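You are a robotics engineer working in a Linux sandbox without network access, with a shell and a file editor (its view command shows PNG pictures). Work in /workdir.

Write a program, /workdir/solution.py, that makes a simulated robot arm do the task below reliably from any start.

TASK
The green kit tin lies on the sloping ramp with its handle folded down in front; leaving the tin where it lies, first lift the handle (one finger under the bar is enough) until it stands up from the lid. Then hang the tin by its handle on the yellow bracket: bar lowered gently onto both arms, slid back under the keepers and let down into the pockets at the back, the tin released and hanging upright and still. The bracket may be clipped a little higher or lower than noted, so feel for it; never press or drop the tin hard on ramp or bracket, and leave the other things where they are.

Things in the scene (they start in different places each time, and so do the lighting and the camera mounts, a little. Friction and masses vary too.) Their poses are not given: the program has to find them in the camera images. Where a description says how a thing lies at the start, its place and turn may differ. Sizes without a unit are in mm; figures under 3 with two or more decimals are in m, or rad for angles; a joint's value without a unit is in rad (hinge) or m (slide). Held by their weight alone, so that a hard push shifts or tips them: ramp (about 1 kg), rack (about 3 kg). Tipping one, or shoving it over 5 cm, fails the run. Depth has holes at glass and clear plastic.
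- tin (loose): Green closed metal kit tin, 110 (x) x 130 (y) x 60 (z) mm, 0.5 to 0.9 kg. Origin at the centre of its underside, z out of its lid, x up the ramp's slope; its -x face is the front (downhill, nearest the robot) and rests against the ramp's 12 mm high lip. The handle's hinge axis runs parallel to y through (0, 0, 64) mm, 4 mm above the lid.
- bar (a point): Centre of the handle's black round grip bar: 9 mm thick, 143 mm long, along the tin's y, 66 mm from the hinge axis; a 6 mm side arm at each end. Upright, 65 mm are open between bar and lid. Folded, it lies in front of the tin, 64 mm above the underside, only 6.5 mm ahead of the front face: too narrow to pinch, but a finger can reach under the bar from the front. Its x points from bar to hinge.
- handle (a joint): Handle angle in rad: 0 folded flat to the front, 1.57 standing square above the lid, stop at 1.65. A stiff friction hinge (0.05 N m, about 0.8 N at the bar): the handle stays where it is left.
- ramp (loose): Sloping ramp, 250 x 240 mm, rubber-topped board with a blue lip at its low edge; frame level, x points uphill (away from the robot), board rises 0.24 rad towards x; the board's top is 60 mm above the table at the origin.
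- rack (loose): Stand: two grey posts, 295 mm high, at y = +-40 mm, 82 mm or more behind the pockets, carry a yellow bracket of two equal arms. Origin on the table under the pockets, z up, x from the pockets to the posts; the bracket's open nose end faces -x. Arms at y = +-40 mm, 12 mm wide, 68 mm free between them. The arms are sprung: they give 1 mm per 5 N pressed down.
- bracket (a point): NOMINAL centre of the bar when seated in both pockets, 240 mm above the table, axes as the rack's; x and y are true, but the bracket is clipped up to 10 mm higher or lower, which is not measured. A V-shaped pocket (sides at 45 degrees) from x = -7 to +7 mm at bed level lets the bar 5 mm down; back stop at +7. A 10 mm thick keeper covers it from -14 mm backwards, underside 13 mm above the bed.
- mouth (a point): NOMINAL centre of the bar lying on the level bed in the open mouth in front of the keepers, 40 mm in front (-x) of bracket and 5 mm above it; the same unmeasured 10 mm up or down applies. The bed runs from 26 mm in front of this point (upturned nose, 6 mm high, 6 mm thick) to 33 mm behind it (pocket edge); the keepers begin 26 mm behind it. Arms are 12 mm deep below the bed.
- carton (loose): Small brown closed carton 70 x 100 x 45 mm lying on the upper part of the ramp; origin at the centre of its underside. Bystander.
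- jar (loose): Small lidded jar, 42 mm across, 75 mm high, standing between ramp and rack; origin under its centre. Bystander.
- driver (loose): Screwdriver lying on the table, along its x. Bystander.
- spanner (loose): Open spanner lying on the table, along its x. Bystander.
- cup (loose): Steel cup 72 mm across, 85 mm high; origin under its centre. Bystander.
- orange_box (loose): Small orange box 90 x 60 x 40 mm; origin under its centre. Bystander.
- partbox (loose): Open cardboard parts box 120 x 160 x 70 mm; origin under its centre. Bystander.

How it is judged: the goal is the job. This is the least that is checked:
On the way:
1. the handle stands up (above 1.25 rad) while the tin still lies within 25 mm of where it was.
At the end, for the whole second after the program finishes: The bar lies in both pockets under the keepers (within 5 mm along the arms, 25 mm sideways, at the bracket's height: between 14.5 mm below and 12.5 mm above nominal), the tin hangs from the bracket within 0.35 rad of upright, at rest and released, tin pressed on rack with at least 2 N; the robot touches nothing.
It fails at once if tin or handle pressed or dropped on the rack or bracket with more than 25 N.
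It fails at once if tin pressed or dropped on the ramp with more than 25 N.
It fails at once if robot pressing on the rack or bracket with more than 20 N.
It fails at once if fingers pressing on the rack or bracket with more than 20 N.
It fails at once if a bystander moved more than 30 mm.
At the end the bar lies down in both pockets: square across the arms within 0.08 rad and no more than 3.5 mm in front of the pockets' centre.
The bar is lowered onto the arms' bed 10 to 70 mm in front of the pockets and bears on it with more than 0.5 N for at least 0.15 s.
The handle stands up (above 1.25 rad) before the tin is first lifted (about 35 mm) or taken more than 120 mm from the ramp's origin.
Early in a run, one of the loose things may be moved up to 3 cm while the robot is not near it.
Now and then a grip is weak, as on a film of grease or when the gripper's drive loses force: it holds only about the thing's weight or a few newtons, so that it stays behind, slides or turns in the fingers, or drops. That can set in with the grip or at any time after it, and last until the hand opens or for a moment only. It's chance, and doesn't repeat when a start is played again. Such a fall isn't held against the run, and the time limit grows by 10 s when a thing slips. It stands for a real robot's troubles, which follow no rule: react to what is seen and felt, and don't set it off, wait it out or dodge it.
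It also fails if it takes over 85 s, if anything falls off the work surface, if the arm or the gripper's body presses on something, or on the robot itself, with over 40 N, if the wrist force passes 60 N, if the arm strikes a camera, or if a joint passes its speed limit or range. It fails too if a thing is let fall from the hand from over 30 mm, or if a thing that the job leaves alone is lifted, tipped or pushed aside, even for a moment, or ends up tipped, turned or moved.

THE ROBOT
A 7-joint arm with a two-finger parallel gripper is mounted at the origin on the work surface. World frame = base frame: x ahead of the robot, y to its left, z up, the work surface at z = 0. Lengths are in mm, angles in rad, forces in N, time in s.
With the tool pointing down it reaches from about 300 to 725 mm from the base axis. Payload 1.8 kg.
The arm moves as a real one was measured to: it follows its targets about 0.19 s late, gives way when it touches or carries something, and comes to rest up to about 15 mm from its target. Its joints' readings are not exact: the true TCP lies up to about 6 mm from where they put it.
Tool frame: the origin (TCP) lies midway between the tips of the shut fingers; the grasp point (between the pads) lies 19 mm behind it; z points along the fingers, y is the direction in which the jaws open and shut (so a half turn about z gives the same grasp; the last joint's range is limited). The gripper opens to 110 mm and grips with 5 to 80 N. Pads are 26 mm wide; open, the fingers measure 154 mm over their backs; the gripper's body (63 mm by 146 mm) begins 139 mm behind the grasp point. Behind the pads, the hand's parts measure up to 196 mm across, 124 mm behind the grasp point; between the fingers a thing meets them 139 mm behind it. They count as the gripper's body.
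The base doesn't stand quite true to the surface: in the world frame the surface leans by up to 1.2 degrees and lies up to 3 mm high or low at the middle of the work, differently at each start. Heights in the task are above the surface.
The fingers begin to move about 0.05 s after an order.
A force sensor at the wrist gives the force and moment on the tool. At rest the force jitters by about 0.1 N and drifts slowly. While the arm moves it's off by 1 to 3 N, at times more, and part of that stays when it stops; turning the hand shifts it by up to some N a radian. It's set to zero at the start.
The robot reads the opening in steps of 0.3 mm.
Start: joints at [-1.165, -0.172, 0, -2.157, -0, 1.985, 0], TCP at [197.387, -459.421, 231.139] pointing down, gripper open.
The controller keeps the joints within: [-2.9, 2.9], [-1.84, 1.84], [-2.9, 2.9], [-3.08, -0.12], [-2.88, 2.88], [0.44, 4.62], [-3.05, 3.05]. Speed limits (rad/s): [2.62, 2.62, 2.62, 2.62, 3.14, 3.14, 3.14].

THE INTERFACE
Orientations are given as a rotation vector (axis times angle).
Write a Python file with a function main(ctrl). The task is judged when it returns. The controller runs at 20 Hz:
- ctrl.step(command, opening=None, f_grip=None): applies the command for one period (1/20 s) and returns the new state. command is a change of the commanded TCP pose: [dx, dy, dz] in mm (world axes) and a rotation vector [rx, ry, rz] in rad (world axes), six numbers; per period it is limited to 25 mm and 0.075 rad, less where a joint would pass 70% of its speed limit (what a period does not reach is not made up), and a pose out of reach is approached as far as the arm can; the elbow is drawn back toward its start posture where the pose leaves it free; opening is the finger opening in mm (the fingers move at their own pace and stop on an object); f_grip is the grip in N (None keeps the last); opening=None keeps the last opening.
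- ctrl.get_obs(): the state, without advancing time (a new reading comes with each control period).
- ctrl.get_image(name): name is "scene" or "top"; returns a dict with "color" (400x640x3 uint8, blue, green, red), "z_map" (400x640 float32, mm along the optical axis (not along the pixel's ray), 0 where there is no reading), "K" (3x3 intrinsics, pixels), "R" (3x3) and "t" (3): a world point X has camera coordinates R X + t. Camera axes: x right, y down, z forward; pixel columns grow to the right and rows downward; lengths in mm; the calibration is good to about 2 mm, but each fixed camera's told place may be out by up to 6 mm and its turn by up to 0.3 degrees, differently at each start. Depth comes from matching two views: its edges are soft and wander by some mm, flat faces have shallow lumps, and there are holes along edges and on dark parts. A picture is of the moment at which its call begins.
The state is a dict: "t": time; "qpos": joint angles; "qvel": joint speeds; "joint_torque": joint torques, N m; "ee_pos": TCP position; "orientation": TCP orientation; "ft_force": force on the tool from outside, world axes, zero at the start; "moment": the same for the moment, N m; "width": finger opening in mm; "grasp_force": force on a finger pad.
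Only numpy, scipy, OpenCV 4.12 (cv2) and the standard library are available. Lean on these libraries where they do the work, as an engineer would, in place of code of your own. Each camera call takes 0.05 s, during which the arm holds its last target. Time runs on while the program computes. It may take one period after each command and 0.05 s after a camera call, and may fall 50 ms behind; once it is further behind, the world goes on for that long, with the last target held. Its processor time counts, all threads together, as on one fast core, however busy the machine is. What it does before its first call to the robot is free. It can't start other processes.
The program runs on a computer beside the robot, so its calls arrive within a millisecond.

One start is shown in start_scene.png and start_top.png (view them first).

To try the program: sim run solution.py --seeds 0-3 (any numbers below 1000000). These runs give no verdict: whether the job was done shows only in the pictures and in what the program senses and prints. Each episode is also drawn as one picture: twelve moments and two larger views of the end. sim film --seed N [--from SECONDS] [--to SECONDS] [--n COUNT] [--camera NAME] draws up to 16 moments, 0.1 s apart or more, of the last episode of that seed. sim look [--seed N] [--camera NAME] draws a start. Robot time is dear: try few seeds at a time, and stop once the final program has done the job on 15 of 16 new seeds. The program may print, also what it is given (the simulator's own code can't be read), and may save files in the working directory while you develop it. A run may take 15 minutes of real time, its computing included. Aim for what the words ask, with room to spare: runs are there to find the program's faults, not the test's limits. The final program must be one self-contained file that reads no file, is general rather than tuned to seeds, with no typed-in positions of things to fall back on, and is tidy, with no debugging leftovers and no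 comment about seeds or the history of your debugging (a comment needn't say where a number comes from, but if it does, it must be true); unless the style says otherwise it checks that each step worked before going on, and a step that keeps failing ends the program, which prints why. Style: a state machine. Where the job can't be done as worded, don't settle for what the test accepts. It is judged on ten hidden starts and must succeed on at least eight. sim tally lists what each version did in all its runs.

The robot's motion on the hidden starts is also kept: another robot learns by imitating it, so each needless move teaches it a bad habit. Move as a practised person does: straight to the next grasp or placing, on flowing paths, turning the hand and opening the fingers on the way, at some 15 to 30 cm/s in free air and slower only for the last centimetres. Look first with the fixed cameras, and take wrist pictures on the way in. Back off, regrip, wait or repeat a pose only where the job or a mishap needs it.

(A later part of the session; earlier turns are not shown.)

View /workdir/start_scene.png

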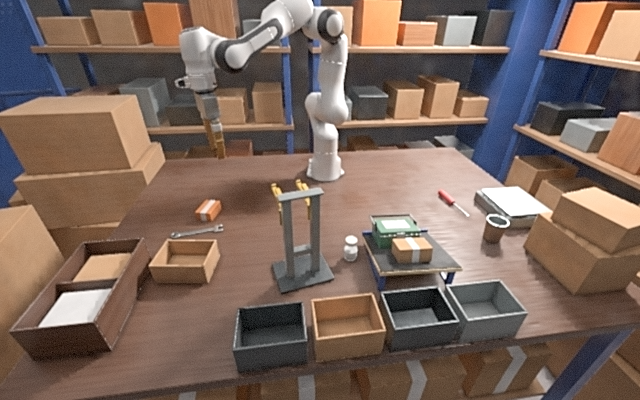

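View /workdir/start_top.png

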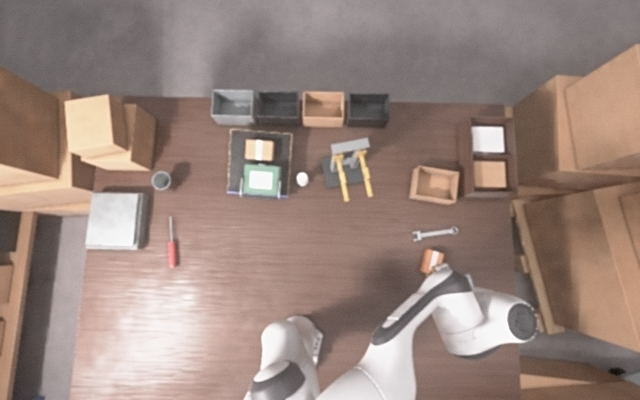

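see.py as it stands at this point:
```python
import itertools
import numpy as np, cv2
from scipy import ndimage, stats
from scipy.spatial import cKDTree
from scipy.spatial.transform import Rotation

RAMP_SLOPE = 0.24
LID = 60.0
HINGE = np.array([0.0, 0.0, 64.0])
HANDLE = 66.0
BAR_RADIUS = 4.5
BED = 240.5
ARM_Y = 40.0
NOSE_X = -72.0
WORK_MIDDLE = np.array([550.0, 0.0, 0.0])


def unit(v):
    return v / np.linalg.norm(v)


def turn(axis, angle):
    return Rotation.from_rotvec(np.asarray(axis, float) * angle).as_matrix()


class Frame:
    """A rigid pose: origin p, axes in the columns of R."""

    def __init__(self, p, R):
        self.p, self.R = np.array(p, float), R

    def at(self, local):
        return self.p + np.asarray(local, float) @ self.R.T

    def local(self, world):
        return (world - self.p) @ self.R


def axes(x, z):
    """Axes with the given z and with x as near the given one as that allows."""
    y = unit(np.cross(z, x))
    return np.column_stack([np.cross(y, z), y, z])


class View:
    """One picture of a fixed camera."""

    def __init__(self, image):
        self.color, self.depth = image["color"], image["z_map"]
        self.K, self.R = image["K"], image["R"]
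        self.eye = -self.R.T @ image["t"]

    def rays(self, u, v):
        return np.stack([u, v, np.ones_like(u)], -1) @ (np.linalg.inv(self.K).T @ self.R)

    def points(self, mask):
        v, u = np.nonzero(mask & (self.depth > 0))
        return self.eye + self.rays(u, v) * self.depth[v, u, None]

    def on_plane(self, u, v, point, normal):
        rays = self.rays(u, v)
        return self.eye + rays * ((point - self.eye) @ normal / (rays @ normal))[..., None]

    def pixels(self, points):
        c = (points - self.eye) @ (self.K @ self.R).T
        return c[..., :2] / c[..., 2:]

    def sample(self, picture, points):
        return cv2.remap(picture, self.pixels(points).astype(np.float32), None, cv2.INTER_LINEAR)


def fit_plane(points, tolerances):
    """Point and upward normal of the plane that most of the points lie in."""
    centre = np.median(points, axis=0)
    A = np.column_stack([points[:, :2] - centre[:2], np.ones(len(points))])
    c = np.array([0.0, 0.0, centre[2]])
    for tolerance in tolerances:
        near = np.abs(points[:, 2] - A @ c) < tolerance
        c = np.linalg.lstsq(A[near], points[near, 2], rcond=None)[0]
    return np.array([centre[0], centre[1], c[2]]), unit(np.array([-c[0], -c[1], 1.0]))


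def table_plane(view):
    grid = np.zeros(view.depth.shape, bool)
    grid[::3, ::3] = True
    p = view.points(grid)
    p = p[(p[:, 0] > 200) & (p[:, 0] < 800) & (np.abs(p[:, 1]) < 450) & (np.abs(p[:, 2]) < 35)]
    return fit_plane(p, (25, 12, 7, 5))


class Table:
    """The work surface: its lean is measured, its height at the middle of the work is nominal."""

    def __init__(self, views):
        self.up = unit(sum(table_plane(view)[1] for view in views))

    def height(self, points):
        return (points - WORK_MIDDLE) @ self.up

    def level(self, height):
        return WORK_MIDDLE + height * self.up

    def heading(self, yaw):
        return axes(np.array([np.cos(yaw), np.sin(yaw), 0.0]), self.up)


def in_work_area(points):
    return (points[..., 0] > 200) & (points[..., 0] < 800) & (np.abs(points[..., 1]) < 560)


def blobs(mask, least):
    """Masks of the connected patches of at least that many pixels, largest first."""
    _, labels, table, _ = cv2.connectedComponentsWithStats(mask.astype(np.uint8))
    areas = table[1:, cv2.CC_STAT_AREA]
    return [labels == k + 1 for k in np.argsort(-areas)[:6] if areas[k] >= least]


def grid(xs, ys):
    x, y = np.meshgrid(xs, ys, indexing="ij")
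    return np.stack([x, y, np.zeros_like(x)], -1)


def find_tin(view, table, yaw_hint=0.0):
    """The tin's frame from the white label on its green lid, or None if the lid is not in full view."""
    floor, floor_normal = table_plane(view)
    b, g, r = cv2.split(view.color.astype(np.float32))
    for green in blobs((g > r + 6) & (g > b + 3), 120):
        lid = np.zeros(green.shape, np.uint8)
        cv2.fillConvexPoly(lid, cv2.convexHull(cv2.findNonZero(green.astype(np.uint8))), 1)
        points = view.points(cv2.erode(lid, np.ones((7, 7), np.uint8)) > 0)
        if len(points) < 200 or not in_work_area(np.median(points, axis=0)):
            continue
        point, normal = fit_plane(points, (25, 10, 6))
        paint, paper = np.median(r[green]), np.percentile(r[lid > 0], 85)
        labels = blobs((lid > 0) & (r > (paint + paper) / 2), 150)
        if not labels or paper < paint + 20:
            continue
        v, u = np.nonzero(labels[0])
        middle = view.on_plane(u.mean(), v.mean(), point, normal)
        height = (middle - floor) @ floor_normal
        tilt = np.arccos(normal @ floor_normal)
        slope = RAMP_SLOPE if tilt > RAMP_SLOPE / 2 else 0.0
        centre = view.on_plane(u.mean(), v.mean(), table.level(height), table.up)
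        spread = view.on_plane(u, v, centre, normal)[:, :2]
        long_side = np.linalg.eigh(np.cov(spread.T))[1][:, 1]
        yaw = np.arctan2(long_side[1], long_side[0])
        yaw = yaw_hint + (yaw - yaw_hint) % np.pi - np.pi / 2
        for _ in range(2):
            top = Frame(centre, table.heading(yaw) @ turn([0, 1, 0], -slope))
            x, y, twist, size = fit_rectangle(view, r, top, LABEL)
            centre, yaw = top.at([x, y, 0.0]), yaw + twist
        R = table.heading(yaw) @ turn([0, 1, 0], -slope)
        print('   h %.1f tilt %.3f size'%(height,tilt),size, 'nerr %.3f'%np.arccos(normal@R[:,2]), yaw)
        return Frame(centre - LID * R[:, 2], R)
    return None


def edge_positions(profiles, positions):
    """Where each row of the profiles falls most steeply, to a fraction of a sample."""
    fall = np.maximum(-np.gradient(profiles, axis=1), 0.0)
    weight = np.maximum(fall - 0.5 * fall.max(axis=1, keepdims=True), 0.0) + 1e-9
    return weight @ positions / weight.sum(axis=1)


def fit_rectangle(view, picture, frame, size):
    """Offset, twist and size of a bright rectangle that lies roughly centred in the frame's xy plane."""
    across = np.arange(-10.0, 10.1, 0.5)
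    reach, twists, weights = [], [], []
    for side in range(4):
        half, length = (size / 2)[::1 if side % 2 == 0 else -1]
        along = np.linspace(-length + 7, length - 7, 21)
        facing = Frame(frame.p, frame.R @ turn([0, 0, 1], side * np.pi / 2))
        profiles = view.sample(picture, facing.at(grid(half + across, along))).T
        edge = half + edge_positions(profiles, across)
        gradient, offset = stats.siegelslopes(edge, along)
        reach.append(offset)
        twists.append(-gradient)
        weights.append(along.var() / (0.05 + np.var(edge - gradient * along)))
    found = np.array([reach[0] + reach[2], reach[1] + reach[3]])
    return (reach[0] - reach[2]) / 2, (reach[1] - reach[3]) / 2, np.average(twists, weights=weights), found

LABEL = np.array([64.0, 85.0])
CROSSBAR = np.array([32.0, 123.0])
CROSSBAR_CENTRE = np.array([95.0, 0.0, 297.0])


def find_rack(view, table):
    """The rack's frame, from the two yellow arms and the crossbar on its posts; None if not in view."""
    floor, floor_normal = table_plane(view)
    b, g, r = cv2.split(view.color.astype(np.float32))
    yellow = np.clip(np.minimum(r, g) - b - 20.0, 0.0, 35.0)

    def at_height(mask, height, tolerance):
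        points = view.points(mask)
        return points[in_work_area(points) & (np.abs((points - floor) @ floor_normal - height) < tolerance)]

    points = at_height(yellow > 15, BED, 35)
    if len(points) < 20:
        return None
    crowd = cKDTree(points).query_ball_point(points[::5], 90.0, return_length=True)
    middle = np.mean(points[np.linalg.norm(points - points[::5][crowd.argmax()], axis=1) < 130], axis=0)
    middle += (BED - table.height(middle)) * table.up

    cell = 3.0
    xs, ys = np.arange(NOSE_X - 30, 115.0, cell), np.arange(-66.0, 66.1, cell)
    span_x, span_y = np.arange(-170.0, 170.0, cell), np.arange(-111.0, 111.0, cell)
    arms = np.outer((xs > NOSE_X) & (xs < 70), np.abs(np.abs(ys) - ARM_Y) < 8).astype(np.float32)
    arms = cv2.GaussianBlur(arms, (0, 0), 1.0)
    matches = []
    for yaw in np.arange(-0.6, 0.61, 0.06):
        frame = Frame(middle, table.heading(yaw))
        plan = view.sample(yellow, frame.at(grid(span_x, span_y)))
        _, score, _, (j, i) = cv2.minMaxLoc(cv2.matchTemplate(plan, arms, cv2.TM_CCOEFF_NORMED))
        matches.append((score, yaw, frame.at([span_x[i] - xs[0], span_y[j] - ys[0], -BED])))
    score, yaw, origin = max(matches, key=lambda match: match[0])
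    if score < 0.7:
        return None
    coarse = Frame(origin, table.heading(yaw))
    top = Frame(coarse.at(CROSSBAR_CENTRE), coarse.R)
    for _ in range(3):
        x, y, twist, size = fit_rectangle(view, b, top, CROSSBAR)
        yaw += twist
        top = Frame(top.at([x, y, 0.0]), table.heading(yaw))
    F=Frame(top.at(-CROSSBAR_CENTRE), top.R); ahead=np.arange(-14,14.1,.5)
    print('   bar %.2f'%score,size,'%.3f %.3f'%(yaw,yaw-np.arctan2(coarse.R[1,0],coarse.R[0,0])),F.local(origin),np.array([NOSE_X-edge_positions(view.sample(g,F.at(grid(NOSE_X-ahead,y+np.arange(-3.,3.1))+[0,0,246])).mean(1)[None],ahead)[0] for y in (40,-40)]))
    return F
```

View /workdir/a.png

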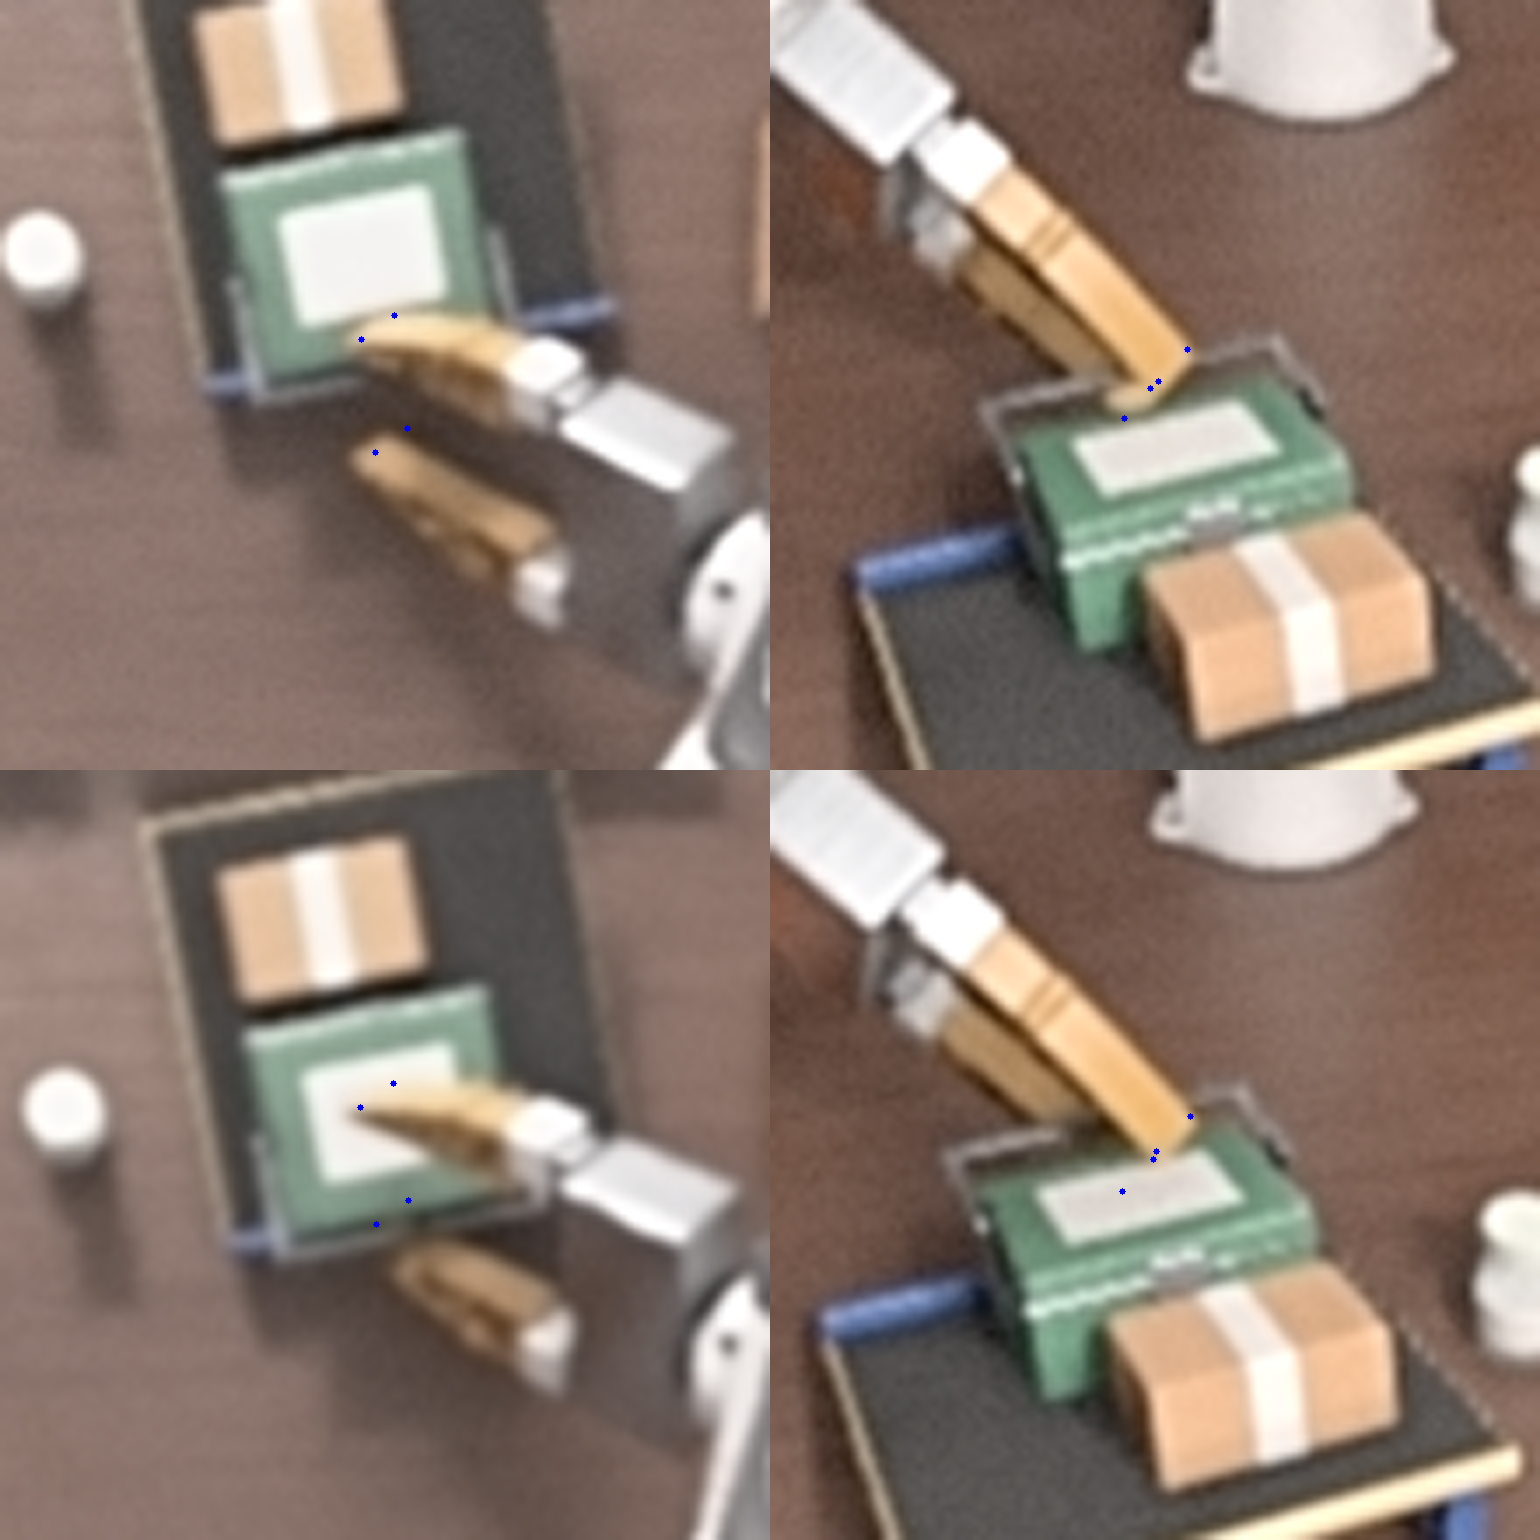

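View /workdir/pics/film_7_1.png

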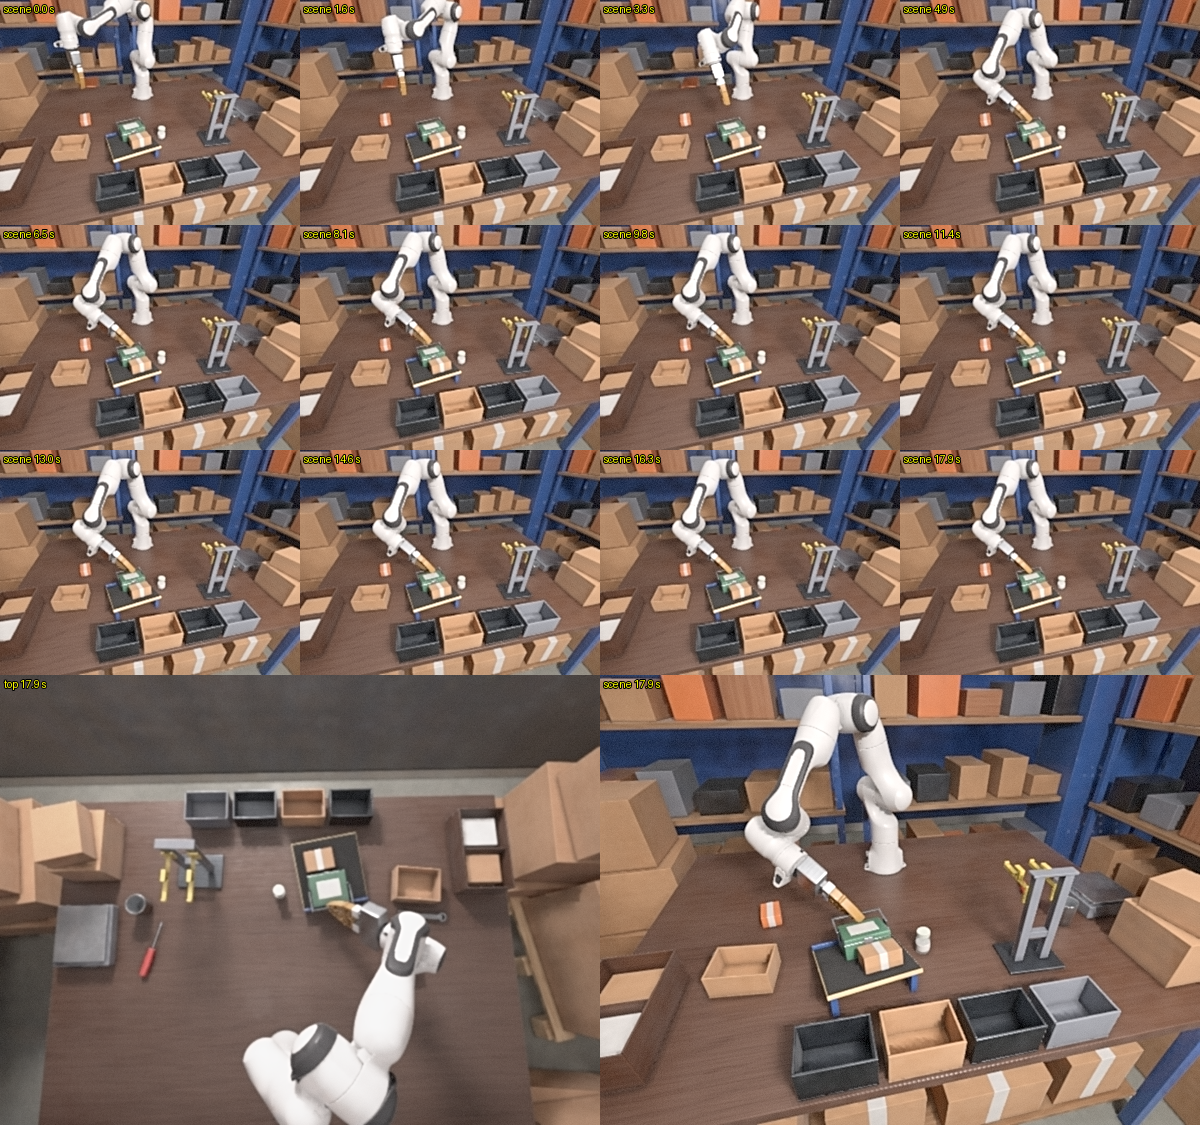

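```bash
cd /workdir; cat > solution.py <<'E'
"""Raise the kit tin's handle, carry the tin by it and hang it in the bracket's pockets.

The fixed cameras give the poses of tin and rack. The last millimetres are found by touch:
the tin's front face, the bracket's bed and the pockets' back stop.
Units: mm, rad, N, s.
"""
from collections import deque

import cv2
import numpy as np
from scipy import stats
from scipy.spatial import cKDTree
from scipy.spatial.transform import Rotation

X, Y, Z = np.eye(3)

# The tin, in its own frame.
RAMP_SLOPE = 0.24
FRONT_FACE = -55.0
LID = 60.0
LABEL = np.array([64.0, 85.0])
HINGE = np.array([0.0, 0.0, 64.0])
TIN_CENTRE = np.array([0.0, 0.0, 30.0])
HANDLE_LENGTH = 66.0
BAR_RADIUS = 4.5
HANDLE_UP = 1.5                 # short of the hinge's stop, so that the tin is not tipped

# The rack, in its own frame. The BAR_ values are places of the bar's centre.
BED = 240.5
ARM_Y = 40.0
NOSE_X = -72.0
CROSSBAR = np.array([32.0, 123.0])
CROSSBAR_CENTRE = np.array([95.0, 0.0, 297.0])
BAR_ON_BED = BED + BAR_RADIUS
BAR_ENTRY_Z = 274.0             # the bar passes over the noses and the lid under the arms
BAR_ENTRY_X = -105.0
BAR_MOUTH_X = -42.0
BAR_STOP_X = 2.5

# The hand. Pitch is the fingers' slant towards the tin's back, counted from the lid's normal.
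FINGERS_DOWN = np.array([[0.0, -1.0, 0.0], [-1.0, 0.0, 0.0], [0.0, 0.0, -1.0]])
PAD_WIDTH = 26.0
HOOK_PITCH = 0.56
HOOK_OPENING = 80.0
HOOK_HEIGHT = 35.0              # of the lower fingertip on the front face, between lip and bar
GRIP_PITCH = 0.10
GRIP_DEPTH = 22.0               # of the bar behind the fingertips
CARRY_GRIP = 60.0
GUIDE_GRIP = 12.0               # lets the bar level itself on the two arms
BAR_WIDTHS = (2.5, 12.0)        # the opening while the bar is held
BEARING = 3.0                   # load on the bed while the bar slides

WORK_MIDDLE = np.array([550.0, 0.0, 0.0])
PERIOD = 0.05
TRAVEL_SPEED = 280.0
CARRY_SPEED = 230.0
FEEL_SPEED = 22.0
TURN_SPEED = 1.15
TIME_LIMIT = 80.0
MAX_TRIES = 4


class Failure(Exception):
    """The job cannot be finished."""


# ---------------------------------------------------------------- geometry

def unit(v):
    return v / np.linalg.norm(v)


def turn(axis, angle=1.0):
    return Rotation.from_rotvec(axis * angle).as_matrix()


def rotvec(R):
    return Rotation.from_matrix(R).as_rotvec()


def axes(x, z):
    """Axes with the given z, and with x as near the given one as that allows."""
    y = unit(np.cross(z, x))
    return np.column_stack([np.cross(y, z), y, z])


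def azimuth(v):
    return np.arctan2(v[1], v[0])


def ease(u):
    u = np.clip(u, 0.0, 1.0)
    return u * u * (3 - 2 * u)


def grid(xs, ys):
    x, y = np.meshgrid(xs, ys, indexing="ij")
    return np.stack([x, y, np.zeros_like(x)], -1)


class Frame:
    """A pose: origin p, axes in the columns of R."""

    def __init__(self, p, R):
        self.p, self.R = np.array(p, float), R

    def at(self, local):
        return self.p + np.asarray(local, float) @ self.R.T

    def local(self, world):
        return (world - self.p) @ self.R

    def moved(self, shift):
        return Frame(self.p + shift, self.R)

    def towards(self, other, share):
        return Frame(self.p + share * (other.p - self.p), turn(rotvec(other.R @ self.R.T), share) @ self.R)


def bar_centre(angle):
    """The bar's place in the tin's frame at a handle angle."""
    return HINGE + HANDLE_LENGTH * np.array([-np.cos(angle), 0.0, np.sin(angle)])


def bezier(a, b, c, d, u):
    return (1 - u) ** 3 * a + 3 * u * (1 - u) ** 2 * b + 3 * u * u * (1 - u) * c + u ** 3 * d


# ---------------------------------------------------------------- seeing

class View:
    """One picture of a fixed camera, with the table's plane as that camera sees it."""

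    def __init__(self, image):
        self.blue, self.green, self.red = cv2.split(image["color"].astype(np.float32))
        self.depth, self.K, self.R = image["z_map"], image["K"], image["R"]
        self.eye = -self.R.T @ image["t"]
        sparse = np.zeros(self.depth.shape, bool)
        sparse[::3, ::3] = True
        p = self.points(sparse)
        self.floor, self.up = fit_plane(p[in_work_area(p) & (np.abs(p[:, 2]) < 35)], (25, 12, 7, 5))

    def rays(self, u, v):
        return np.stack([u, v, np.ones_like(u)], -1) @ (np.linalg.inv(self.K).T @ self.R)

    def points(self, mask):
        v, u = np.nonzero(mask & (self.depth > 0))
        return self.eye + self.rays(u, v) * self.depth[v, u, None]

    def height(self, points):
        return (points - self.floor) @ self.up

    def on_plane(self, u, v, point, normal):
        rays = self.rays(u, v)
        return self.eye + rays * ((point - self.eye) @ normal / (rays @ normal))[..., None]

    def sample(self, picture, points):
        c = (points - self.eye) @ (self.K @ self.R).T
        return cv2.remap(picture, (c[..., :2] / c[..., 2:]).astype(np.float32), None, cv2.INTER_LINEAR)

    def tin_paint(self):
        return (self.green > self.red + 6) & (self.green > self.blue + 3)


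class Table:
    """The work surface: its lean is measured, its height at the middle of the work is nominal."""

    def __init__(self, views):
        self.up = unit(sum(view.up for view in views))

    def level(self, height):
        return WORK_MIDDLE + height * self.up

    def heading(self, yaw):
        return axes(np.array([np.cos(yaw), np.sin(yaw), 0.0]), self.up)


def in_work_area(points):
    return (points[..., 0] > 200) & (points[..., 0] < 800) & (np.abs(points[..., 1]) < 520)


def fit_plane(points, tolerances):
    """A point and the upward normal of the plane that most of the points lie in."""
    centre = np.median(points, axis=0)
    A = np.column_stack([points[:, :2] - centre[:2], np.ones(len(points))])
    c = np.array([0.0, 0.0, centre[2]])
    for tolerance in tolerances:
        near = np.abs(points[:, 2] - A @ c) < tolerance
        c = np.linalg.lstsq(A[near], points[near, 2], rcond=None)[0]
    return np.array([centre[0], centre[1], c[2]]), unit(np.array([-c[0], -c[1], 1.0]))


def patches(mask, least):
    """Masks of the few largest patches of at least that many pixels; thin gaps are bridged."""
    bridged = cv2.morphologyEx(mask.astype(np.uint8), cv2.MORPH_CLOSE, np.ones((7, 7), np.uint8))
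    _, labels, info, _ = cv2.connectedComponentsWithStats(bridged)
    areas = info[1:, cv2.CC_STAT_AREA]
    return (labels == k + 1 for k in np.argsort(-areas)[:5] if areas[k] >= least)


def fit_rectangle(view, picture, frame, size):
    """Frame of a bright rectangle lying near the given frame's origin; None if its size is wrong."""
    across = np.arange(-10.0, 10.1, 0.5)
    for _ in range(3):
        reach, twists, weights = [], [], []
        for side in range(4):
            half, half_length = size[side % 2] / 2, size[1 - side % 2] / 2
            along = np.linspace(7 - half_length, half_length - 7, 21)
            facing = Frame(frame.p, frame.R @ turn(Z, side * np.pi / 2))
            fall = -np.gradient(view.sample(picture, facing.at(grid(half + across, along))).T, axis=1)
            peak = np.maximum(fall - 0.5 * np.abs(fall.max(axis=1, keepdims=True)), 0.0) + 1e-9
            edge = half + peak @ across / peak.sum(axis=1)
            gradient, offset = stats.siegelslopes(edge, along)
            reach.append(offset)
            twists.append(-gradient)
            weights.append(along.var() / (0.05 + np.var(edge - gradient * along)))
        ahead, behind = np.array(reach[:2]), np.array(reach[2:])
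        frame = Frame(frame.at([*(ahead - behind) / 2, 0.0]), frame.R @ turn(Z, np.average(twists, weights=weights)))
    return frame if np.all(np.abs(ahead + behind - size) < 8) else None


def find_tin(view, table):
    """The tin's frame, from the white label on its green lid; None if the lid is not in view."""
    paint = view.tin_paint()
    for patch in patches(paint, 150):
        lid = np.zeros(patch.shape, np.uint8)
        cv2.fillConvexPoly(lid, cv2.convexHull(cv2.findNonZero(patch.astype(np.uint8))), 1)
        inner = cv2.erode(lid, np.ones((7, 7), np.uint8)) > 0
        points = view.points(inner)
        if len(points) < 150 or not in_work_area(np.median(points, axis=0)):
            continue
        point, normal = fit_plane(points, (25, 10, 6))
        dark, bright = np.median(view.red[patch & paint]), np.percentile(view.red[inner], 85)
        label = next(patches(inner & (view.red > (dark + bright) / 2), 150), None)
        if label is None or bright < dark + 20:
            continue
        v, u = np.nonzero(label)
        height = view.height(view.on_plane(u.mean(), v.mean(), point, normal))
        centre = view.on_plane(u.mean(), v.mean(), table.level(height), table.up)
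        short_side = np.linalg.eigh(np.cov(view.on_plane(u, v, centre, normal).T))[1][:, 1]
        x = short_side * np.sign(short_side[0])
        # Depth gives the lid's tilt only roughly: prefer the ramp's or the table's if it fits.
        for slope in (RAMP_SLOPE, 0.0):
            resting = table.heading(azimuth(x)) @ turn(Y, -slope) @ Z
            if resting @ normal > np.cos(0.09):
                normal = resting
        top = fit_rectangle(view, view.red, Frame(centre, axes(x, normal)), LABEL)
        if top is not None:
            return Frame(top.at(-LID * Z), top.R)
    return None


def find_raised_handle(view, tin):
    """The handle's angle if its bar shows as a dark line over the lid, else None."""
    angles = np.arange(0.75, 1.7, 0.03)
    bars = np.array([bar_centre(a) for a in angles])[:, None] + np.linspace(-36, 36, 13)[:, None] * Y
    before, on, behind = (view.sample(view.green, tin.at(bars + x * X)) for x in (-9, 0, 9))
    darkness = np.median(1 - on / np.maximum(np.minimum(before, behind), 1.0), axis=1)
    return angles[darkness.argmax()] if darkness.max() > 0.15 else None


def find_rack(view, table):
    """The rack's frame, from the two yellow arms and the crossbar on its posts; None if not in view."""
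    yellow = np.clip(np.minimum(view.red, view.green) - view.blue - 20.0, 0.0, 35.0)
    points = view.points(yellow > 15)
    points = points[in_work_area(points) & (np.abs(view.height(points) - BED) < 35)]
    if len(points) < 20:
        return None
    crowd = cKDTree(points).query_ball_point(points[::5], 90.0, return_length=True)
    middle = points[np.linalg.norm(points - points[::5][crowd.argmax()], axis=1) < 130].mean(axis=0)
    middle += ((table.level(BED) - middle) @ table.up) * table.up

    cell = 3.0
    xs, ys = np.arange(NOSE_X - 30, 115.0, cell), np.arange(-66.0, 66.1, cell)
    arms = np.outer((xs > NOSE_X) & (xs < 70), np.abs(np.abs(ys) - ARM_Y) < 8).astype(np.float32)
    arms = cv2.GaussianBlur(arms, (0, 0), 1.0)
    plan = grid(np.arange(-170.0, 170.0, cell), np.arange(-111.0, 111.0, cell))
    matches = []
    for yaw in np.arange(-0.6, 0.61, 0.06):
        frame = Frame(middle, table.heading(yaw))
        match = cv2.matchTemplate(view.sample(yellow, frame.at(plan)), arms, cv2.TM_CCOEFF_NORMED)
        _, score, _, (j, i) = cv2.minMaxLoc(match)
        matches.append((score, Frame(frame.at(plan[i, j] - [xs[0], ys[0], BED]), frame.R)))
    score, rough = max(matches, key=lambda m: m[0])
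    if score < 0.7:
        return None
    top = fit_rectangle(view, view.blue, Frame(rough.at(CROSSBAR_CENTRE), rough.R), CROSSBAR)
    return None if top is None else Frame(top.at(-CROSSBAR_CENTRE), top.R)


def tin_hangs(view, rack):
    """Whether the tin's paint shows in the air under the bracket."""
    p = rack.local(view.points(view.tin_paint()))
    return np.sum(np.all(np.abs(p - [0.0, 0.0, 145.0]) < [130.0, 100.0, 55.0], axis=1)) > 60


# ---------------------------------------------------------------- moving

class Arm:
    """Follows a queue of straight legs with rounded corners, and trims out the arm's sag and friction."""

    SMOOTHING = np.hanning(9)[1:-1] / np.hanning(9).sum()
    RESPONSE = 0.33             # share of its remaining error that the arm makes up in a period
    GAIN, INTEGRAL_GAIN = 0.6, 5.0
    COMPLIANCE = 0.8            # mm per N

    def __init__(self, ctrl):
        self.ctrl = ctrl
        self.forces = deque(maxlen=12)
        self.read(ctrl.get_obs())
        self.sent = self.pose
        self.opening, self.grip = self.width, CARRY_GRIP
        self.trim = np.zeros(6)
        self.halt()

    def read(self, obs):
        self.time, self.width = obs["t"], obs["width"]
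        self.pose = Frame(obs["ee_pos"], turn(np.asarray(obs["orientation"])))
        self.force = np.asarray(obs["ft_force"])
        self.forces.append(self.force)

    def halt(self, slack=None):
        """Drop the queue and hold the present pose; slack is a direction in which to stop pushing."""
        self.legs = deque()
        self.goal = self.end = self.expected = self.reference = self.pose
        self.recent = deque([self.pose] * len(self.SMOOTHING), maxlen=len(self.SMOOTHING))
        self.openings = deque([self.opening] * 6, maxlen=6)
        self.planned_time = self.time
        if slack is not None:
            self.trim[:3] -= (self.trim[:3] @ slack) * slack

    def go(self, pose, speed, opening=None):
        """Queue a straight leg, with the opening to be reached at its end."""
        duration = max(np.linalg.norm(pose.p - self.end.p) / speed,
                       np.linalg.norm(rotvec(pose.R @ self.end.R.T)) / TURN_SPEED, 1e-3)
        self.legs.append([pose, opening, duration])
        self.end = pose

    def set_fingers(self, opening, grip=CARRY_GRIP):
        self.opening, self.grip = opening, grip
        self.openings.extend([opening] * self.openings.maxlen)

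    def plan_period(self):
        left = PERIOD
        while self.legs and left > 0:
            pose, opening, duration = self.legs[0]
            share = min(left / duration, 1.0)
            self.goal = self.goal.towards(pose, share)
            if opening is not None:
                self.opening += share * (opening - self.opening)
            self.legs[0][2] -= left
            left -= duration
            if share == 1.0:
                self.legs.popleft()
        self.recent.append(self.goal)
        self.openings.append(self.opening)
        self.reference = Frame(self.SMOOTHING @ [f.p for f in self.recent],
                               Rotation.from_matrix([f.R for f in self.recent]).mean(self.SMOOTHING).as_matrix())

    def step(self, yield_to=np.zeros(3)):
        """One period of control. The hand gives way to the force yield_to like a spring."""
        error = np.r_[self.expected.p - self.pose.p + self.COMPLIANCE * yield_to,
                      rotvec(self.expected.R @ self.pose.R.T)]
        limit = np.r_[[25.0] * 3, [0.08] * 3]
        self.trim = np.clip(self.trim + self.INTEGRAL_GAIN * PERIOD * error, -limit, limit)
        correction = self.trim + self.GAIN * error
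        self.plan_period()
        target = Frame(self.reference.p + correction[:3], turn(correction[3:]) @ self.reference.R)
        shift, twist = target.p - self.sent.p, rotvec(target.R @ self.sent.R.T)
        shift *= 24.0 / max(np.linalg.norm(shift), 24.0)
        twist *= 0.074 / max(np.linalg.norm(twist), 0.074)
        self.sent = Frame(self.sent.p + shift, turn(twist) @ self.sent.R)
        before, held = self.time, self.reference
        self.read(self.ctrl.step(np.r_[shift, twist], self.openings[0], self.grip))
        for _ in range(max(round((self.time - before) / PERIOD), 1)):
            self.expected = self.expected.towards(held, self.RESPONSE)

    def distance_left(self):
        return np.linalg.norm(self.end.p - self.pose.p)

    def force_change(self):
        """How the force differs from that of a moment ago, which cancels the sensor's offset."""
        return self.force - np.median(list(self.forces)[:-4], axis=0)

    def steady_force(self):
        return np.mean(list(self.forces)[-3:], axis=0)

    def run(self, until=lambda: False, settle=0.0, yield_to=lambda: np.zeros(3)):
        """Work off the queue, then go on for settle seconds. True if until() ended it early."""
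        spare = round(settle / PERIOD)
        while self.legs or spare > 0:
            spare -= not self.legs
            self.step(yield_to())
            if until():
                return True
        return False


# ---------------------------------------------------------------- the job

class Job:
    """The state machine. Each state is a method that returns the next state, or None at the end."""

    def __init__(self, ctrl):
        self.ctrl = ctrl
        self.arm = Arm(ctrl)
        self.table = self.tin = self.rack = None
        self.felt_offset = np.zeros(3)      # from where the top camera sees things to where they are felt
        self.half_turn = np.eye(3)          # which of the two equal grasps is used
        self.handle_angle = None            # None while it is folded
        self.lean = 0.0
        self.bar_in_hand = self.hand_on_rack = None
        self.entry_height = BAR_ENTRY_Z
        self.bed_height = BAR_ON_BED
        self.empty_force = self.loaded_force = np.zeros(3)
        self.setbacks = {}

    def run(self):
        state = self.survey
        while state is not None:
            if self.arm.time > TIME_LIMIT:
                raise Failure("out of time")
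            print(f"{self.arm.time:5.1f} s  {state.__name__}")
            state = state()

    def setback(self, why, state):
        """Go on with the given state, unless the same thing has gone wrong too often."""
        print(f"{self.arm.time:5.1f} s  setback: {why}")
        self.setbacks[why] = self.setbacks.get(why, 0) + 1
        if self.setbacks[why] >= MAX_TRIES:
            raise Failure(f"{why}, {MAX_TRIES} times")
        return state

    # ---- what is seen and felt

    def view(self, camera="top"):
        return View(self.ctrl.get_image(camera))

    def see_tin(self, view):
        tin = find_tin(view, self.table)
        if tin is not None:
            self.tin = tin.moved(self.felt_offset)
            self.handle_angle = find_raised_handle(view, tin)
        return tin is not None

    def see_rack(self, view):
        rack = find_rack(view, self.table)
        if rack is not None:
            self.rack = rack.moved(self.felt_offset)
        return rack is not None

    def bar_lost(self):
        return self.arm.width < BAR_WIDTHS[0]

    def bar_place(self):
        """The held bar's centre in the rack's frame."""
        return self.rack.local(self.arm.pose.at(self.bar_in_hand))

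    def load_on_rack(self):
        """The rack's push on the tin, in the rack's axes."""
        return (self.arm.force - self.loaded_force) @ self.rack.R

    # ---- poses of the hand

    def finger_pose(self, tip, pitch, lean, opening):
        """The pose that puts the lower finger's leading corner at tip, in the tin's frame."""
        slant = turn(Y, -pitch)
        centre = tip + slant @ [opening / 2, 0.0, abs(np.sin(lean)) * PAD_WIDTH / 2]
        return Frame(self.tin.at(centre), self.tin.R @ slant @ FINGERS_DOWN @ turn(Y, lean) @ self.half_turn)

    def hook_pose(self, ahead, height):
        return self.finger_pose(np.array([FRONT_FACE - ahead, 0.0, height]), HOOK_PITCH, self.lean, HOOK_OPENING)

    def bar_pose(self, angle, pitch, lean, opening, gap=0.0, depth=GRIP_DEPTH):
        """The pose with the lower pad a gap away from the bar, at a handle angle."""
        tip = bar_centre(angle) - turn(Y, -pitch) @ [BAR_RADIUS + gap, 0.0, depth]
        return self.finger_pose(tip, pitch, lean, opening)

    def rack_pose(self, x, z):
        """The pose that holds the bar at (x, 0, z) in the rack's frame, with the tin hanging plumb."""
        R = self.rack.R @ self.hand_on_rack
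        return Frame(self.rack.at([x, 0.0, z]) - R @ self.bar_in_hand, R)

    def travel(self, end, last_direction, opening):
        """Queue a curve through free air that bows over the bracket, spinning early and tilting late."""
        start = self.arm.end
        span = np.linalg.norm(end.p - start.p)
        outward = unit((start.p + end.p) * [1.0, 1.0, 0.0])
        first = start.p + (end.p - start.p) / 3 + span * (0.09 * outward + 0.12 * Z)
        second = end.p - 0.22 * span * last_direction + 0.15 * (start.p - end.p) * [0.0, 1.0, 0.0]
        tilt = Rotation.align_vectors(end.R[:, 2], start.R[:, 2])[0].as_rotvec()
        spin = rotvec(turn(tilt).T @ end.R @ start.R.T) @ -start.R[:, 2]
        swing = azimuth(end.p) - azimuth(start.p)
        spin = swing + (spin - swing + np.pi) % (2 * np.pi) - np.pi
        for u in np.linspace(0.0, 1.0, 25)[1:]:
            R = turn(tilt, ease((u - 0.2) / 0.8)) @ turn(-start.R[:, 2], spin * u) @ start.R
            speed = TRAVEL_SPEED * min(1.0, 0.45 + 5 * u, 0.55 + 3 * (1 - u))
            self.arm.go(Frame(bezier(start.p, first, second, end.p, u), R), speed, opening)

    # ---- states

    def survey(self):
        """Find table, tin and rack from the start pose."""
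        top = self.view()
        self.table = Table([top, self.view("scene")])
        if not (self.see_tin(top) and self.see_rack(top)):
            return self.setback("tin or rack not found", self.survey)
        # Of the two equal grasps, take the one that keeps the last joint clear of its limits.
        self.half_turn = turn(Z, np.pi * (self.tin.p[1] > 0))
        return self.reach_under_bar if self.handle_angle is None else self.reach_round_bar

    def reach_under_bar(self):
        """Bring the open hand to the tin's front, one finger below the bar and one above the lid."""
        # Near the base a slanted hand would crowd the elbow, so it also leans out along the bar.
        side = np.sign(self.tin.p[1])
        room = side * self.tin.p @ self.tin.R[:, 1]
        self.lean = side * np.clip((430.0 - room) / 400.0, 0.2, 0.7)
        self.travel(self.hook_pose(65.0, 100.0), unit(self.tin.R @ [0.45, 0.0, -0.9]), HOOK_OPENING)
        self.arm.run()
        self.see_tin(self.view())
        self.arm.go(self.hook_pose(36.0, 48.0), 140.0)
        self.arm.go(self.hook_pose(26.0, HOOK_HEIGHT), 90.0)
        self.arm.go(self.hook_pose(14.0, HOOK_HEIGHT), 50.0)
        self.arm.run()
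        return self.feel_front_face

    def feel_front_face(self):
        """Slip the lower finger under the bar until its tip meets the tin."""
        arm, inward = self.arm, self.tin.R[:, 0]
        face = self.hook_pose(0.0, HOOK_HEIGHT)

        def touched():
            return (arm.pose.p - face.p) @ inward > -18.0 and arm.force_change() @ inward < -2.0

        arm.go(self.hook_pose(-20.0, HOOK_HEIGHT), FEEL_SPEED)
        found = arm.run(touched, settle=0.3)
        arm.halt(slack=inward)
        if not found:
            arm.go(self.hook_pose(45.0, HOOK_HEIGHT + 10), 100.0)
            return self.setback("the tin's face was not felt", self.look_again)
        offset = ((arm.pose.p - face.p) @ inward) * inward
        print('offset',offset@inward)
        self.felt_offset = self.felt_offset + offset
        self.tin, self.rack = self.tin.moved(offset), self.rack.moved(offset)
        return self.raise_handle

    def raise_handle(self):
        """Lift the bar past the lid's edge and swing it up, righting and closing the hand on the way."""
        self.arm.go(self.hook_pose(4.5, HOOK_HEIGHT + 3), 40.0)
        self.arm.go(self.hook_pose(4.5, 74.0), 80.0)
        for u in np.linspace(0.15, 1.0, 9):
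            opening = HOOK_OPENING + u * (16.0 - HOOK_OPENING)
            self.arm.go(self.bar_pose(0.4 + u * (HANDLE_UP - 0.4), HOOK_PITCH + u * (GRIP_PITCH - HOOK_PITCH),
                                      self.lean * (1 - u), opening, gap=3.5 * u, depth=16 + u * (GRIP_DEPTH - 16)),
                        90.0, opening)
        self.arm.run(settle=0.35)
        return self.grip_bar

    def reach_round_bar(self):
        """Come down over a handle that is already raised, and stand it square."""
        opening, gap = 60.0, 30.0 - BAR_RADIUS
        pitch = GRIP_PITCH + max(0.0, RAMP_SLOPE + self.tin.R[:, 2] @ self.table.heading(azimuth(self.tin.R[:, 0]))[:, 0])
        above = self.bar_pose(self.handle_angle, pitch, 0.0, opening, gap, depth=-25.0)
        self.travel(above, above.R[:, 2], opening)
        self.arm.go(self.bar_pose(self.handle_angle, pitch, 0.0, opening, gap), 90.0)
        for u in np.linspace(0.2, 1.0, 5):
            angle = self.handle_angle + u * (HANDLE_UP - self.handle_angle)
            self.arm.go(self.bar_pose(angle, pitch, 0.0, opening, gap), 80.0)
        self.arm.run(settle=0.45)
        return self.grip_bar

    def grip_bar(self):
        """Close on the bar, and note how bar and tin sit in the hand."""
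        arm = self.arm
        self.empty_force = arm.steady_force()
        if not self.close_fingers():
            return self.setback("the bar was not caught", self.look_again)
        bar = bar_centre(HANDLE_UP)
        self.bar_in_hand = arm.pose.local(self.tin.at(bar)) * [1.0, 0.0, 1.0]
        above_centre = bar - TIN_CENTRE
        self.hand_on_rack = turn(Y, np.arctan2(-above_centre[0], above_centre[2])) @ self.tin.R.T @ arm.end.R
        self.entry_height, self.bed_height = BAR_ENTRY_Z, BAR_ON_BED
        return self.lift

    def close_fingers(self):
        arm = self.arm
        wait = 0.2 + arm.width / 400.0
        arm.set_fingers(0.0)
        arm.run(settle=wait)
        return BAR_WIDTHS[0] < arm.width < BAR_WIDTHS[1]

    def lift(self):
        """Take the tin's weight and clear the ramp's lip."""
        arm = self.arm
        arm.go(arm.end.moved(12.0 * self.table.up), 50.0)
        arm.go(arm.end.moved(33.0 * self.table.up), 100.0)
        if arm.run(self.bar_lost):
            return self.dropped()
        return self.carry

    def carry(self):
        """Swing the tin round in front of the jar and line it up before the bracket."""
        arm = self.arm
        start = arm.end

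        def queue(shares):
            end = self.rack_pose(BAR_ENTRY_X, self.entry_height)
            reach = min(np.linalg.norm(end.p - start.p) / 300.0, 1.0)
            first = start.p + reach * (self.tin.R @ [-75.0, 0.0, 15.0]) + 0.12 * (end.p - start.p)
            second = end.p - 85.0 * reach * self.rack.R[:, 0]
            for u in shares:
                R = start.towards(end, ease(u / 0.8)).R
                speed = CARRY_SPEED * min(1.0, 0.5 + 3 * u, 0.42 + 2 * (1 - u))
                arm.go(Frame(bezier(start.p, first, second, end.p, u), R), speed)

        shares = np.linspace(0.0, 1.0, 25)[1:]
        queue(shares[:6])
        if arm.run(self.bar_lost):
            return self.dropped()
        self.see_rack(self.view())
        queue(shares[6:])
        if arm.run(self.bar_lost):
            return self.dropped()
        return self.enter_mouth

    def enter_mouth(self):
        """Pass the bar over the noses, with the arms going between bar and lid."""
        arm, inward = self.arm, self.rack.R[:, 0]

        def blocked():
            return arm.force_change() @ inward < -5.0

        arm.go(self.rack_pose(BAR_MOUTH_X - 8, self.entry_height), 90.0)
        arm.go(self.rack_pose(BAR_MOUTH_X, self.entry_height - 6), 50.0)
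        if not arm.run(lambda: self.bar_lost() or blocked()):
            return self.lower_onto_bed
        if self.bar_lost():
            return self.dropped()
        arm.halt(slack=inward)
        arm.go(self.rack_pose(BAR_ENTRY_X, self.entry_height), 80.0)
        self.entry_height += 10.0
        arm.go(self.rack_pose(BAR_ENTRY_X, self.entry_height), 80.0)
        if arm.run(self.bar_lost):
            return self.dropped()
        return self.setback("the bar met the noses", self.enter_mouth)

    def lower_onto_bed(self):
        """Lower the bar until the bed takes part of the weight."""
        arm, up = self.arm, self.table.up

        def landed():
            return arm.force_change() @ up > 2.0 and self.bar_place()[2] < self.entry_height - 5

        arm.go(self.rack_pose(BAR_MOUTH_X, BAR_ON_BED + 15), 40.0)
        arm.go(self.rack_pose(BAR_MOUTH_X, BAR_ON_BED - 22), FEEL_SPEED)
        found = arm.run(lambda: self.bar_lost() or landed(), settle=0.3)
        if self.bar_lost():
            return self.dropped()
        self.loaded_force = arm.force - arm.force_change()
        arm.halt()
        if not found:
            arm.go(self.rack_pose(BAR_MOUTH_X, self.entry_height), 80.0)
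            arm.go(self.rack_pose(BAR_ENTRY_X - 40, self.entry_height), 100.0)
            arm.run()
            self.see_rack(self.view())
            return self.setback("the bed was not felt", self.enter_mouth)
        self.bed_height = self.bar_place()[2]
        print('bed',self.bar_place(), 'weight',(self.empty_force-self.loaded_force)@up)
        arm.set_fingers(0.0, GUIDE_GRIP)
        arm.run(settle=0.2, yield_to=self.bed_load_error)
        return self.slide_back

    def bed_load_error(self):
        return (self.load_on_rack()[2] - BEARING) * self.table.up

    def slide_back(self):
        """Slide the bar along the bed, under the keepers, until it meets the back stop."""
        arm, inward = self.arm, self.rack.R[:, 0]

        def stopped():
            push = -self.load_on_rack()[0]
            return push > 7.0 or (push > 3.0 and self.bar_place()[0] > BAR_STOP_X - 12)

        arm.go(self.rack_pose(BAR_STOP_X - 12, self.bed_height), 35.0)
        arm.go(self.rack_pose(BAR_STOP_X + 16, self.bed_height), 15.0)
        found = arm.run(lambda: self.bar_lost() or stopped(), settle=0.3, yield_to=self.bed_load_error)
        if self.bar_lost():
            return self.dropped()
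        arm.halt(slack=inward)
        print('stop',self.bar_place(),found)
        return self.let_down

    def let_down(self):
        """Let the bar down into the pockets until they carry the whole tin."""
        arm = self.arm
        x, _, z = self.bar_place()
        weight = np.clip((self.empty_force - self.loaded_force) @ self.table.up, 5.0, 9.0)
        arm.go(self.rack_pose(x - BAR_STOP_X, z - 2), 15.0)
        arm.go(self.rack_pose(x - BAR_STOP_X, self.bed_height - 14), 12.0)
        arm.run(lambda: self.load_on_rack()[2] > weight, settle=0.3,
                yield_to=lambda: self.load_on_rack()[0] * self.rack.R[:, 0])
        arm.halt()
        print('seat',self.bar_place(),self.bed_height-self.bar_place()[2],self.load_on_rack())
        return self.release

    def release(self):
        """Open the hand, draw it out upwards and see that the tin stays."""
        arm = self.arm
        arm.set_fingers(32.0)
        arm.run(settle=0.15)
        arm.go(arm.end.moved(-35.0 * arm.end.R[:, 2]), 120.0)
        arm.go(arm.end.moved(self.rack.R @ [-30.0, 0.0, 45.0]), 160.0)
        arm.run(settle=0.6)
        if not tin_hangs(self.view("scene"), self.rack):
            return self.setback("the tin did not stay on the bracket", self.look_again)
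        return None

    def dropped(self):
        raise Failure("dropped")

    def look_again(self):
        raise Failure("look")


def main(ctrl):
    try:
        Job(ctrl).run()
        print("done: the tin hangs in the pockets")
    except Failure as why:
        print(f"stopped: {why}")
E
cat > mkdev.py <<'E'
import sys
s=open('solution.py').read()
s+='''

_main=main
def main(ctrl):
    import pickle,time
    log=[];pics=[];marks=[]
    class C:
        def get_obs(s): return ctrl.get_obs()
        def get_image(s,n):
            i=ctrl.get_image(n); pics.append((ctrl.get_obs()['t'],n,i)); return i
        def step(s,c,w=None,g=None):
            o=ctrl.step(c,w,g); a=J.arm
            fr=sys._getframe(); nm=''
            while fr:
                if fr.f_back and fr.f_back.f_code.co_name=='run' and isinstance(fr.f_back.f_locals.get('self'),Job): nm=fr.f_code.co_name; break
                fr=fr.f_back
            log.append(dict(o,st=nm,ref=a.reference.p,exp=a.expected.p,expR=a.expected.R,sent=a.sent.p,sentR=a.sent.R,w=w,tin=(J.tin.p,J.tin.R),rack=(J.rack.p,J.rack.R),bih=J.bar_in_hand)); return o
    import sys
    J=Job(C())
    HOOKS
    try:
        J.run(); print('done')
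    except Failure as e: print('stopped',e)
    finally:
        fn='data/r_%d.pkl'%(time.time_ns()//10**6%10**8); pickle.dump((log,pics),open(fn,'wb')); print(fn)
'''.replace('HOOKS',sys.argv[1] if len(sys.argv)>1 else 'pass')
open('dev.py','w').write(s)
E
cat > lg.py <<'E'
import sys,pickle,numpy as np
from scipy.spatial.transform import Rotation as Ro
log,pics=pickle.load(open(sys.argv[1],'rb')); t0,t1,n=float(sys.argv[2]),float(sys.argv[3]),int(sys.argv[4])
f=lambda a,n=1:' '.join('%6.*f'%(n,x) for x in a)
for k,o in enumerate(log):
    if not t0<=o['t']<=t1 or k%n: continue
    p,R=o['rack'] if o['st'] in('carry','enter_mouth','lower_onto_bed','slide_back','let_down','release','regrip_on_bed') else o['tin']
    Rh=Ro.from_rotvec(o['orientation']).as_matrix(); pos=o['ee_pos']+(Rh@o['bih'] if o['bih'] is not None else 0)
    nx=log[min(k+1,len(log)-1)]
    v=np.linalg.norm(nx['ee_pos']-o['ee_pos'])/max(nx['t']-o['t'],.01)
    print('%5.2f %-9s'%(o['t'],o['st'][:9]),f((pos-p)@R),'v%3.0f e'%v,f((o['ee_pos']-nx['exp'])@R),'%3.0f'%(1000*Ro.from_matrix(Rh@nx['expR'].T).magnitude()),'F',f(o['ft_force']@R),'w %.1f g %.0f'%(o['width'],o['grasp_force']),f(o['qpos'],2) if len(sys.argv)>5 else '')
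E
python3 - <<'E'
import pickle,glob,time,numpy as np
from solution import *
for f in sorted(glob.glob('data/g_*')):
    d=pickle.load(open(f,'rb'));t=time.time();v=View(d['top'][0]);T=Table([v,View(d['scene'][0])]);a=find_tin(v,T);r=find_rack(v,T);print(a.p.round(1),r.p.round(1),find_raised_handle(v,a),tin_hangs(View(d['scene'][0]),r),time.time()-t)
E
python3 mkdev.py; sim run dev.py --seeds 0-1
```

```text
[ 563.5 -152.    47.3] [546.6 337.3   1.1] None False 0.1120762825012207
[574.6 350.1  54.5] [ 544.7 -246.9   -3.3] None False 0.08955860137939453
[ 525.8 -249.2   46.1] [642.9 164.7   2.3] None False 0.08113789558410645
[559.4 318.8  56.2] [ 600.2 -211.7   -3.3] None False 0.08184051513671875
[538.7 372.1  47.3] [ 5.980e+02 -1.803e+02  1.000e-01] None False 0.09424567222595215
[ 520.7 -119.    47.2] [611.9 143.2   2.3] None False 0.08120346069335938
seed 0: ran (20.4 s)
  peaks (forces smoothed over 0.04 s; joint_speed as a share of its limit): {'wrist_N': 16.31, 'joint_speed': 0.66}
  printed:
      0.0 s  survey
      0.0 s  reach_under_bar
      4.5 s  feel_front_face
    offset -1.17430077928339
      5.7 s  raise_handle
      7.1 s  grip_bar
      7.3 s  lift
      8.0 s  carry
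     11.2 s  enter_mouth
     12.4 s  setback: the bar met the noses
     12.4 s  enter_mouth
     13.3 s  lower_onto_bed
    bed [-25.41902121   8.05720827 275.99286189] weight 4.49643693837665
     14.0 s  slide_back
    stop [ 17.18883505   0.91570907 275.44368965] False
     16.7 s  let_down
    seat [ 14.73200436  -0.81649158 270.54297868] 5.44988320876314 [0.97534047 2.95153702 5.27764599]
     17.6 s  release
    done
    data/r_15392681.pkl
seed 1: ran (17.05 s, 0.05 s of it while the program computed)
  peaks (forces smoothed over 0.04 s; joint_speed as a share of its limit): {'wrist_N': 10.66, 'joint_speed': 0.72}
  printed:
      0.0 s  survey
      0.0 s  reach_under_bar
      2.6 s  feel_front_face
    offset 6.14822564531442
      3.9 s  raise_handle
      5.3 s  grip_bar
      5.6 s  lift
      6.2 s  carry
      8.9 s  enter_mouth
      9.8 s  lower_onto_bed
    bed [-40.64738627  -9.49322468 247.0814236 ] weight 5.88683455372377
     10.9 s  slide_back
    stop [  6.35255746   0.9018843  244.9605637 ] True
     13.4 s  let_down
    seat [  4.4270147    2.12384703 242.43754748] 4.64387612092716 [0.31250773 1.16701504 6.28850382]
     14.3 s  release
    done
    data/r_15382794.pkl
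seed 0 drawn, picture: /workdir/pics/film_9_0.png
seed 1 drawn, picture: /workdir/pics/film_9_1.png
2 run
```

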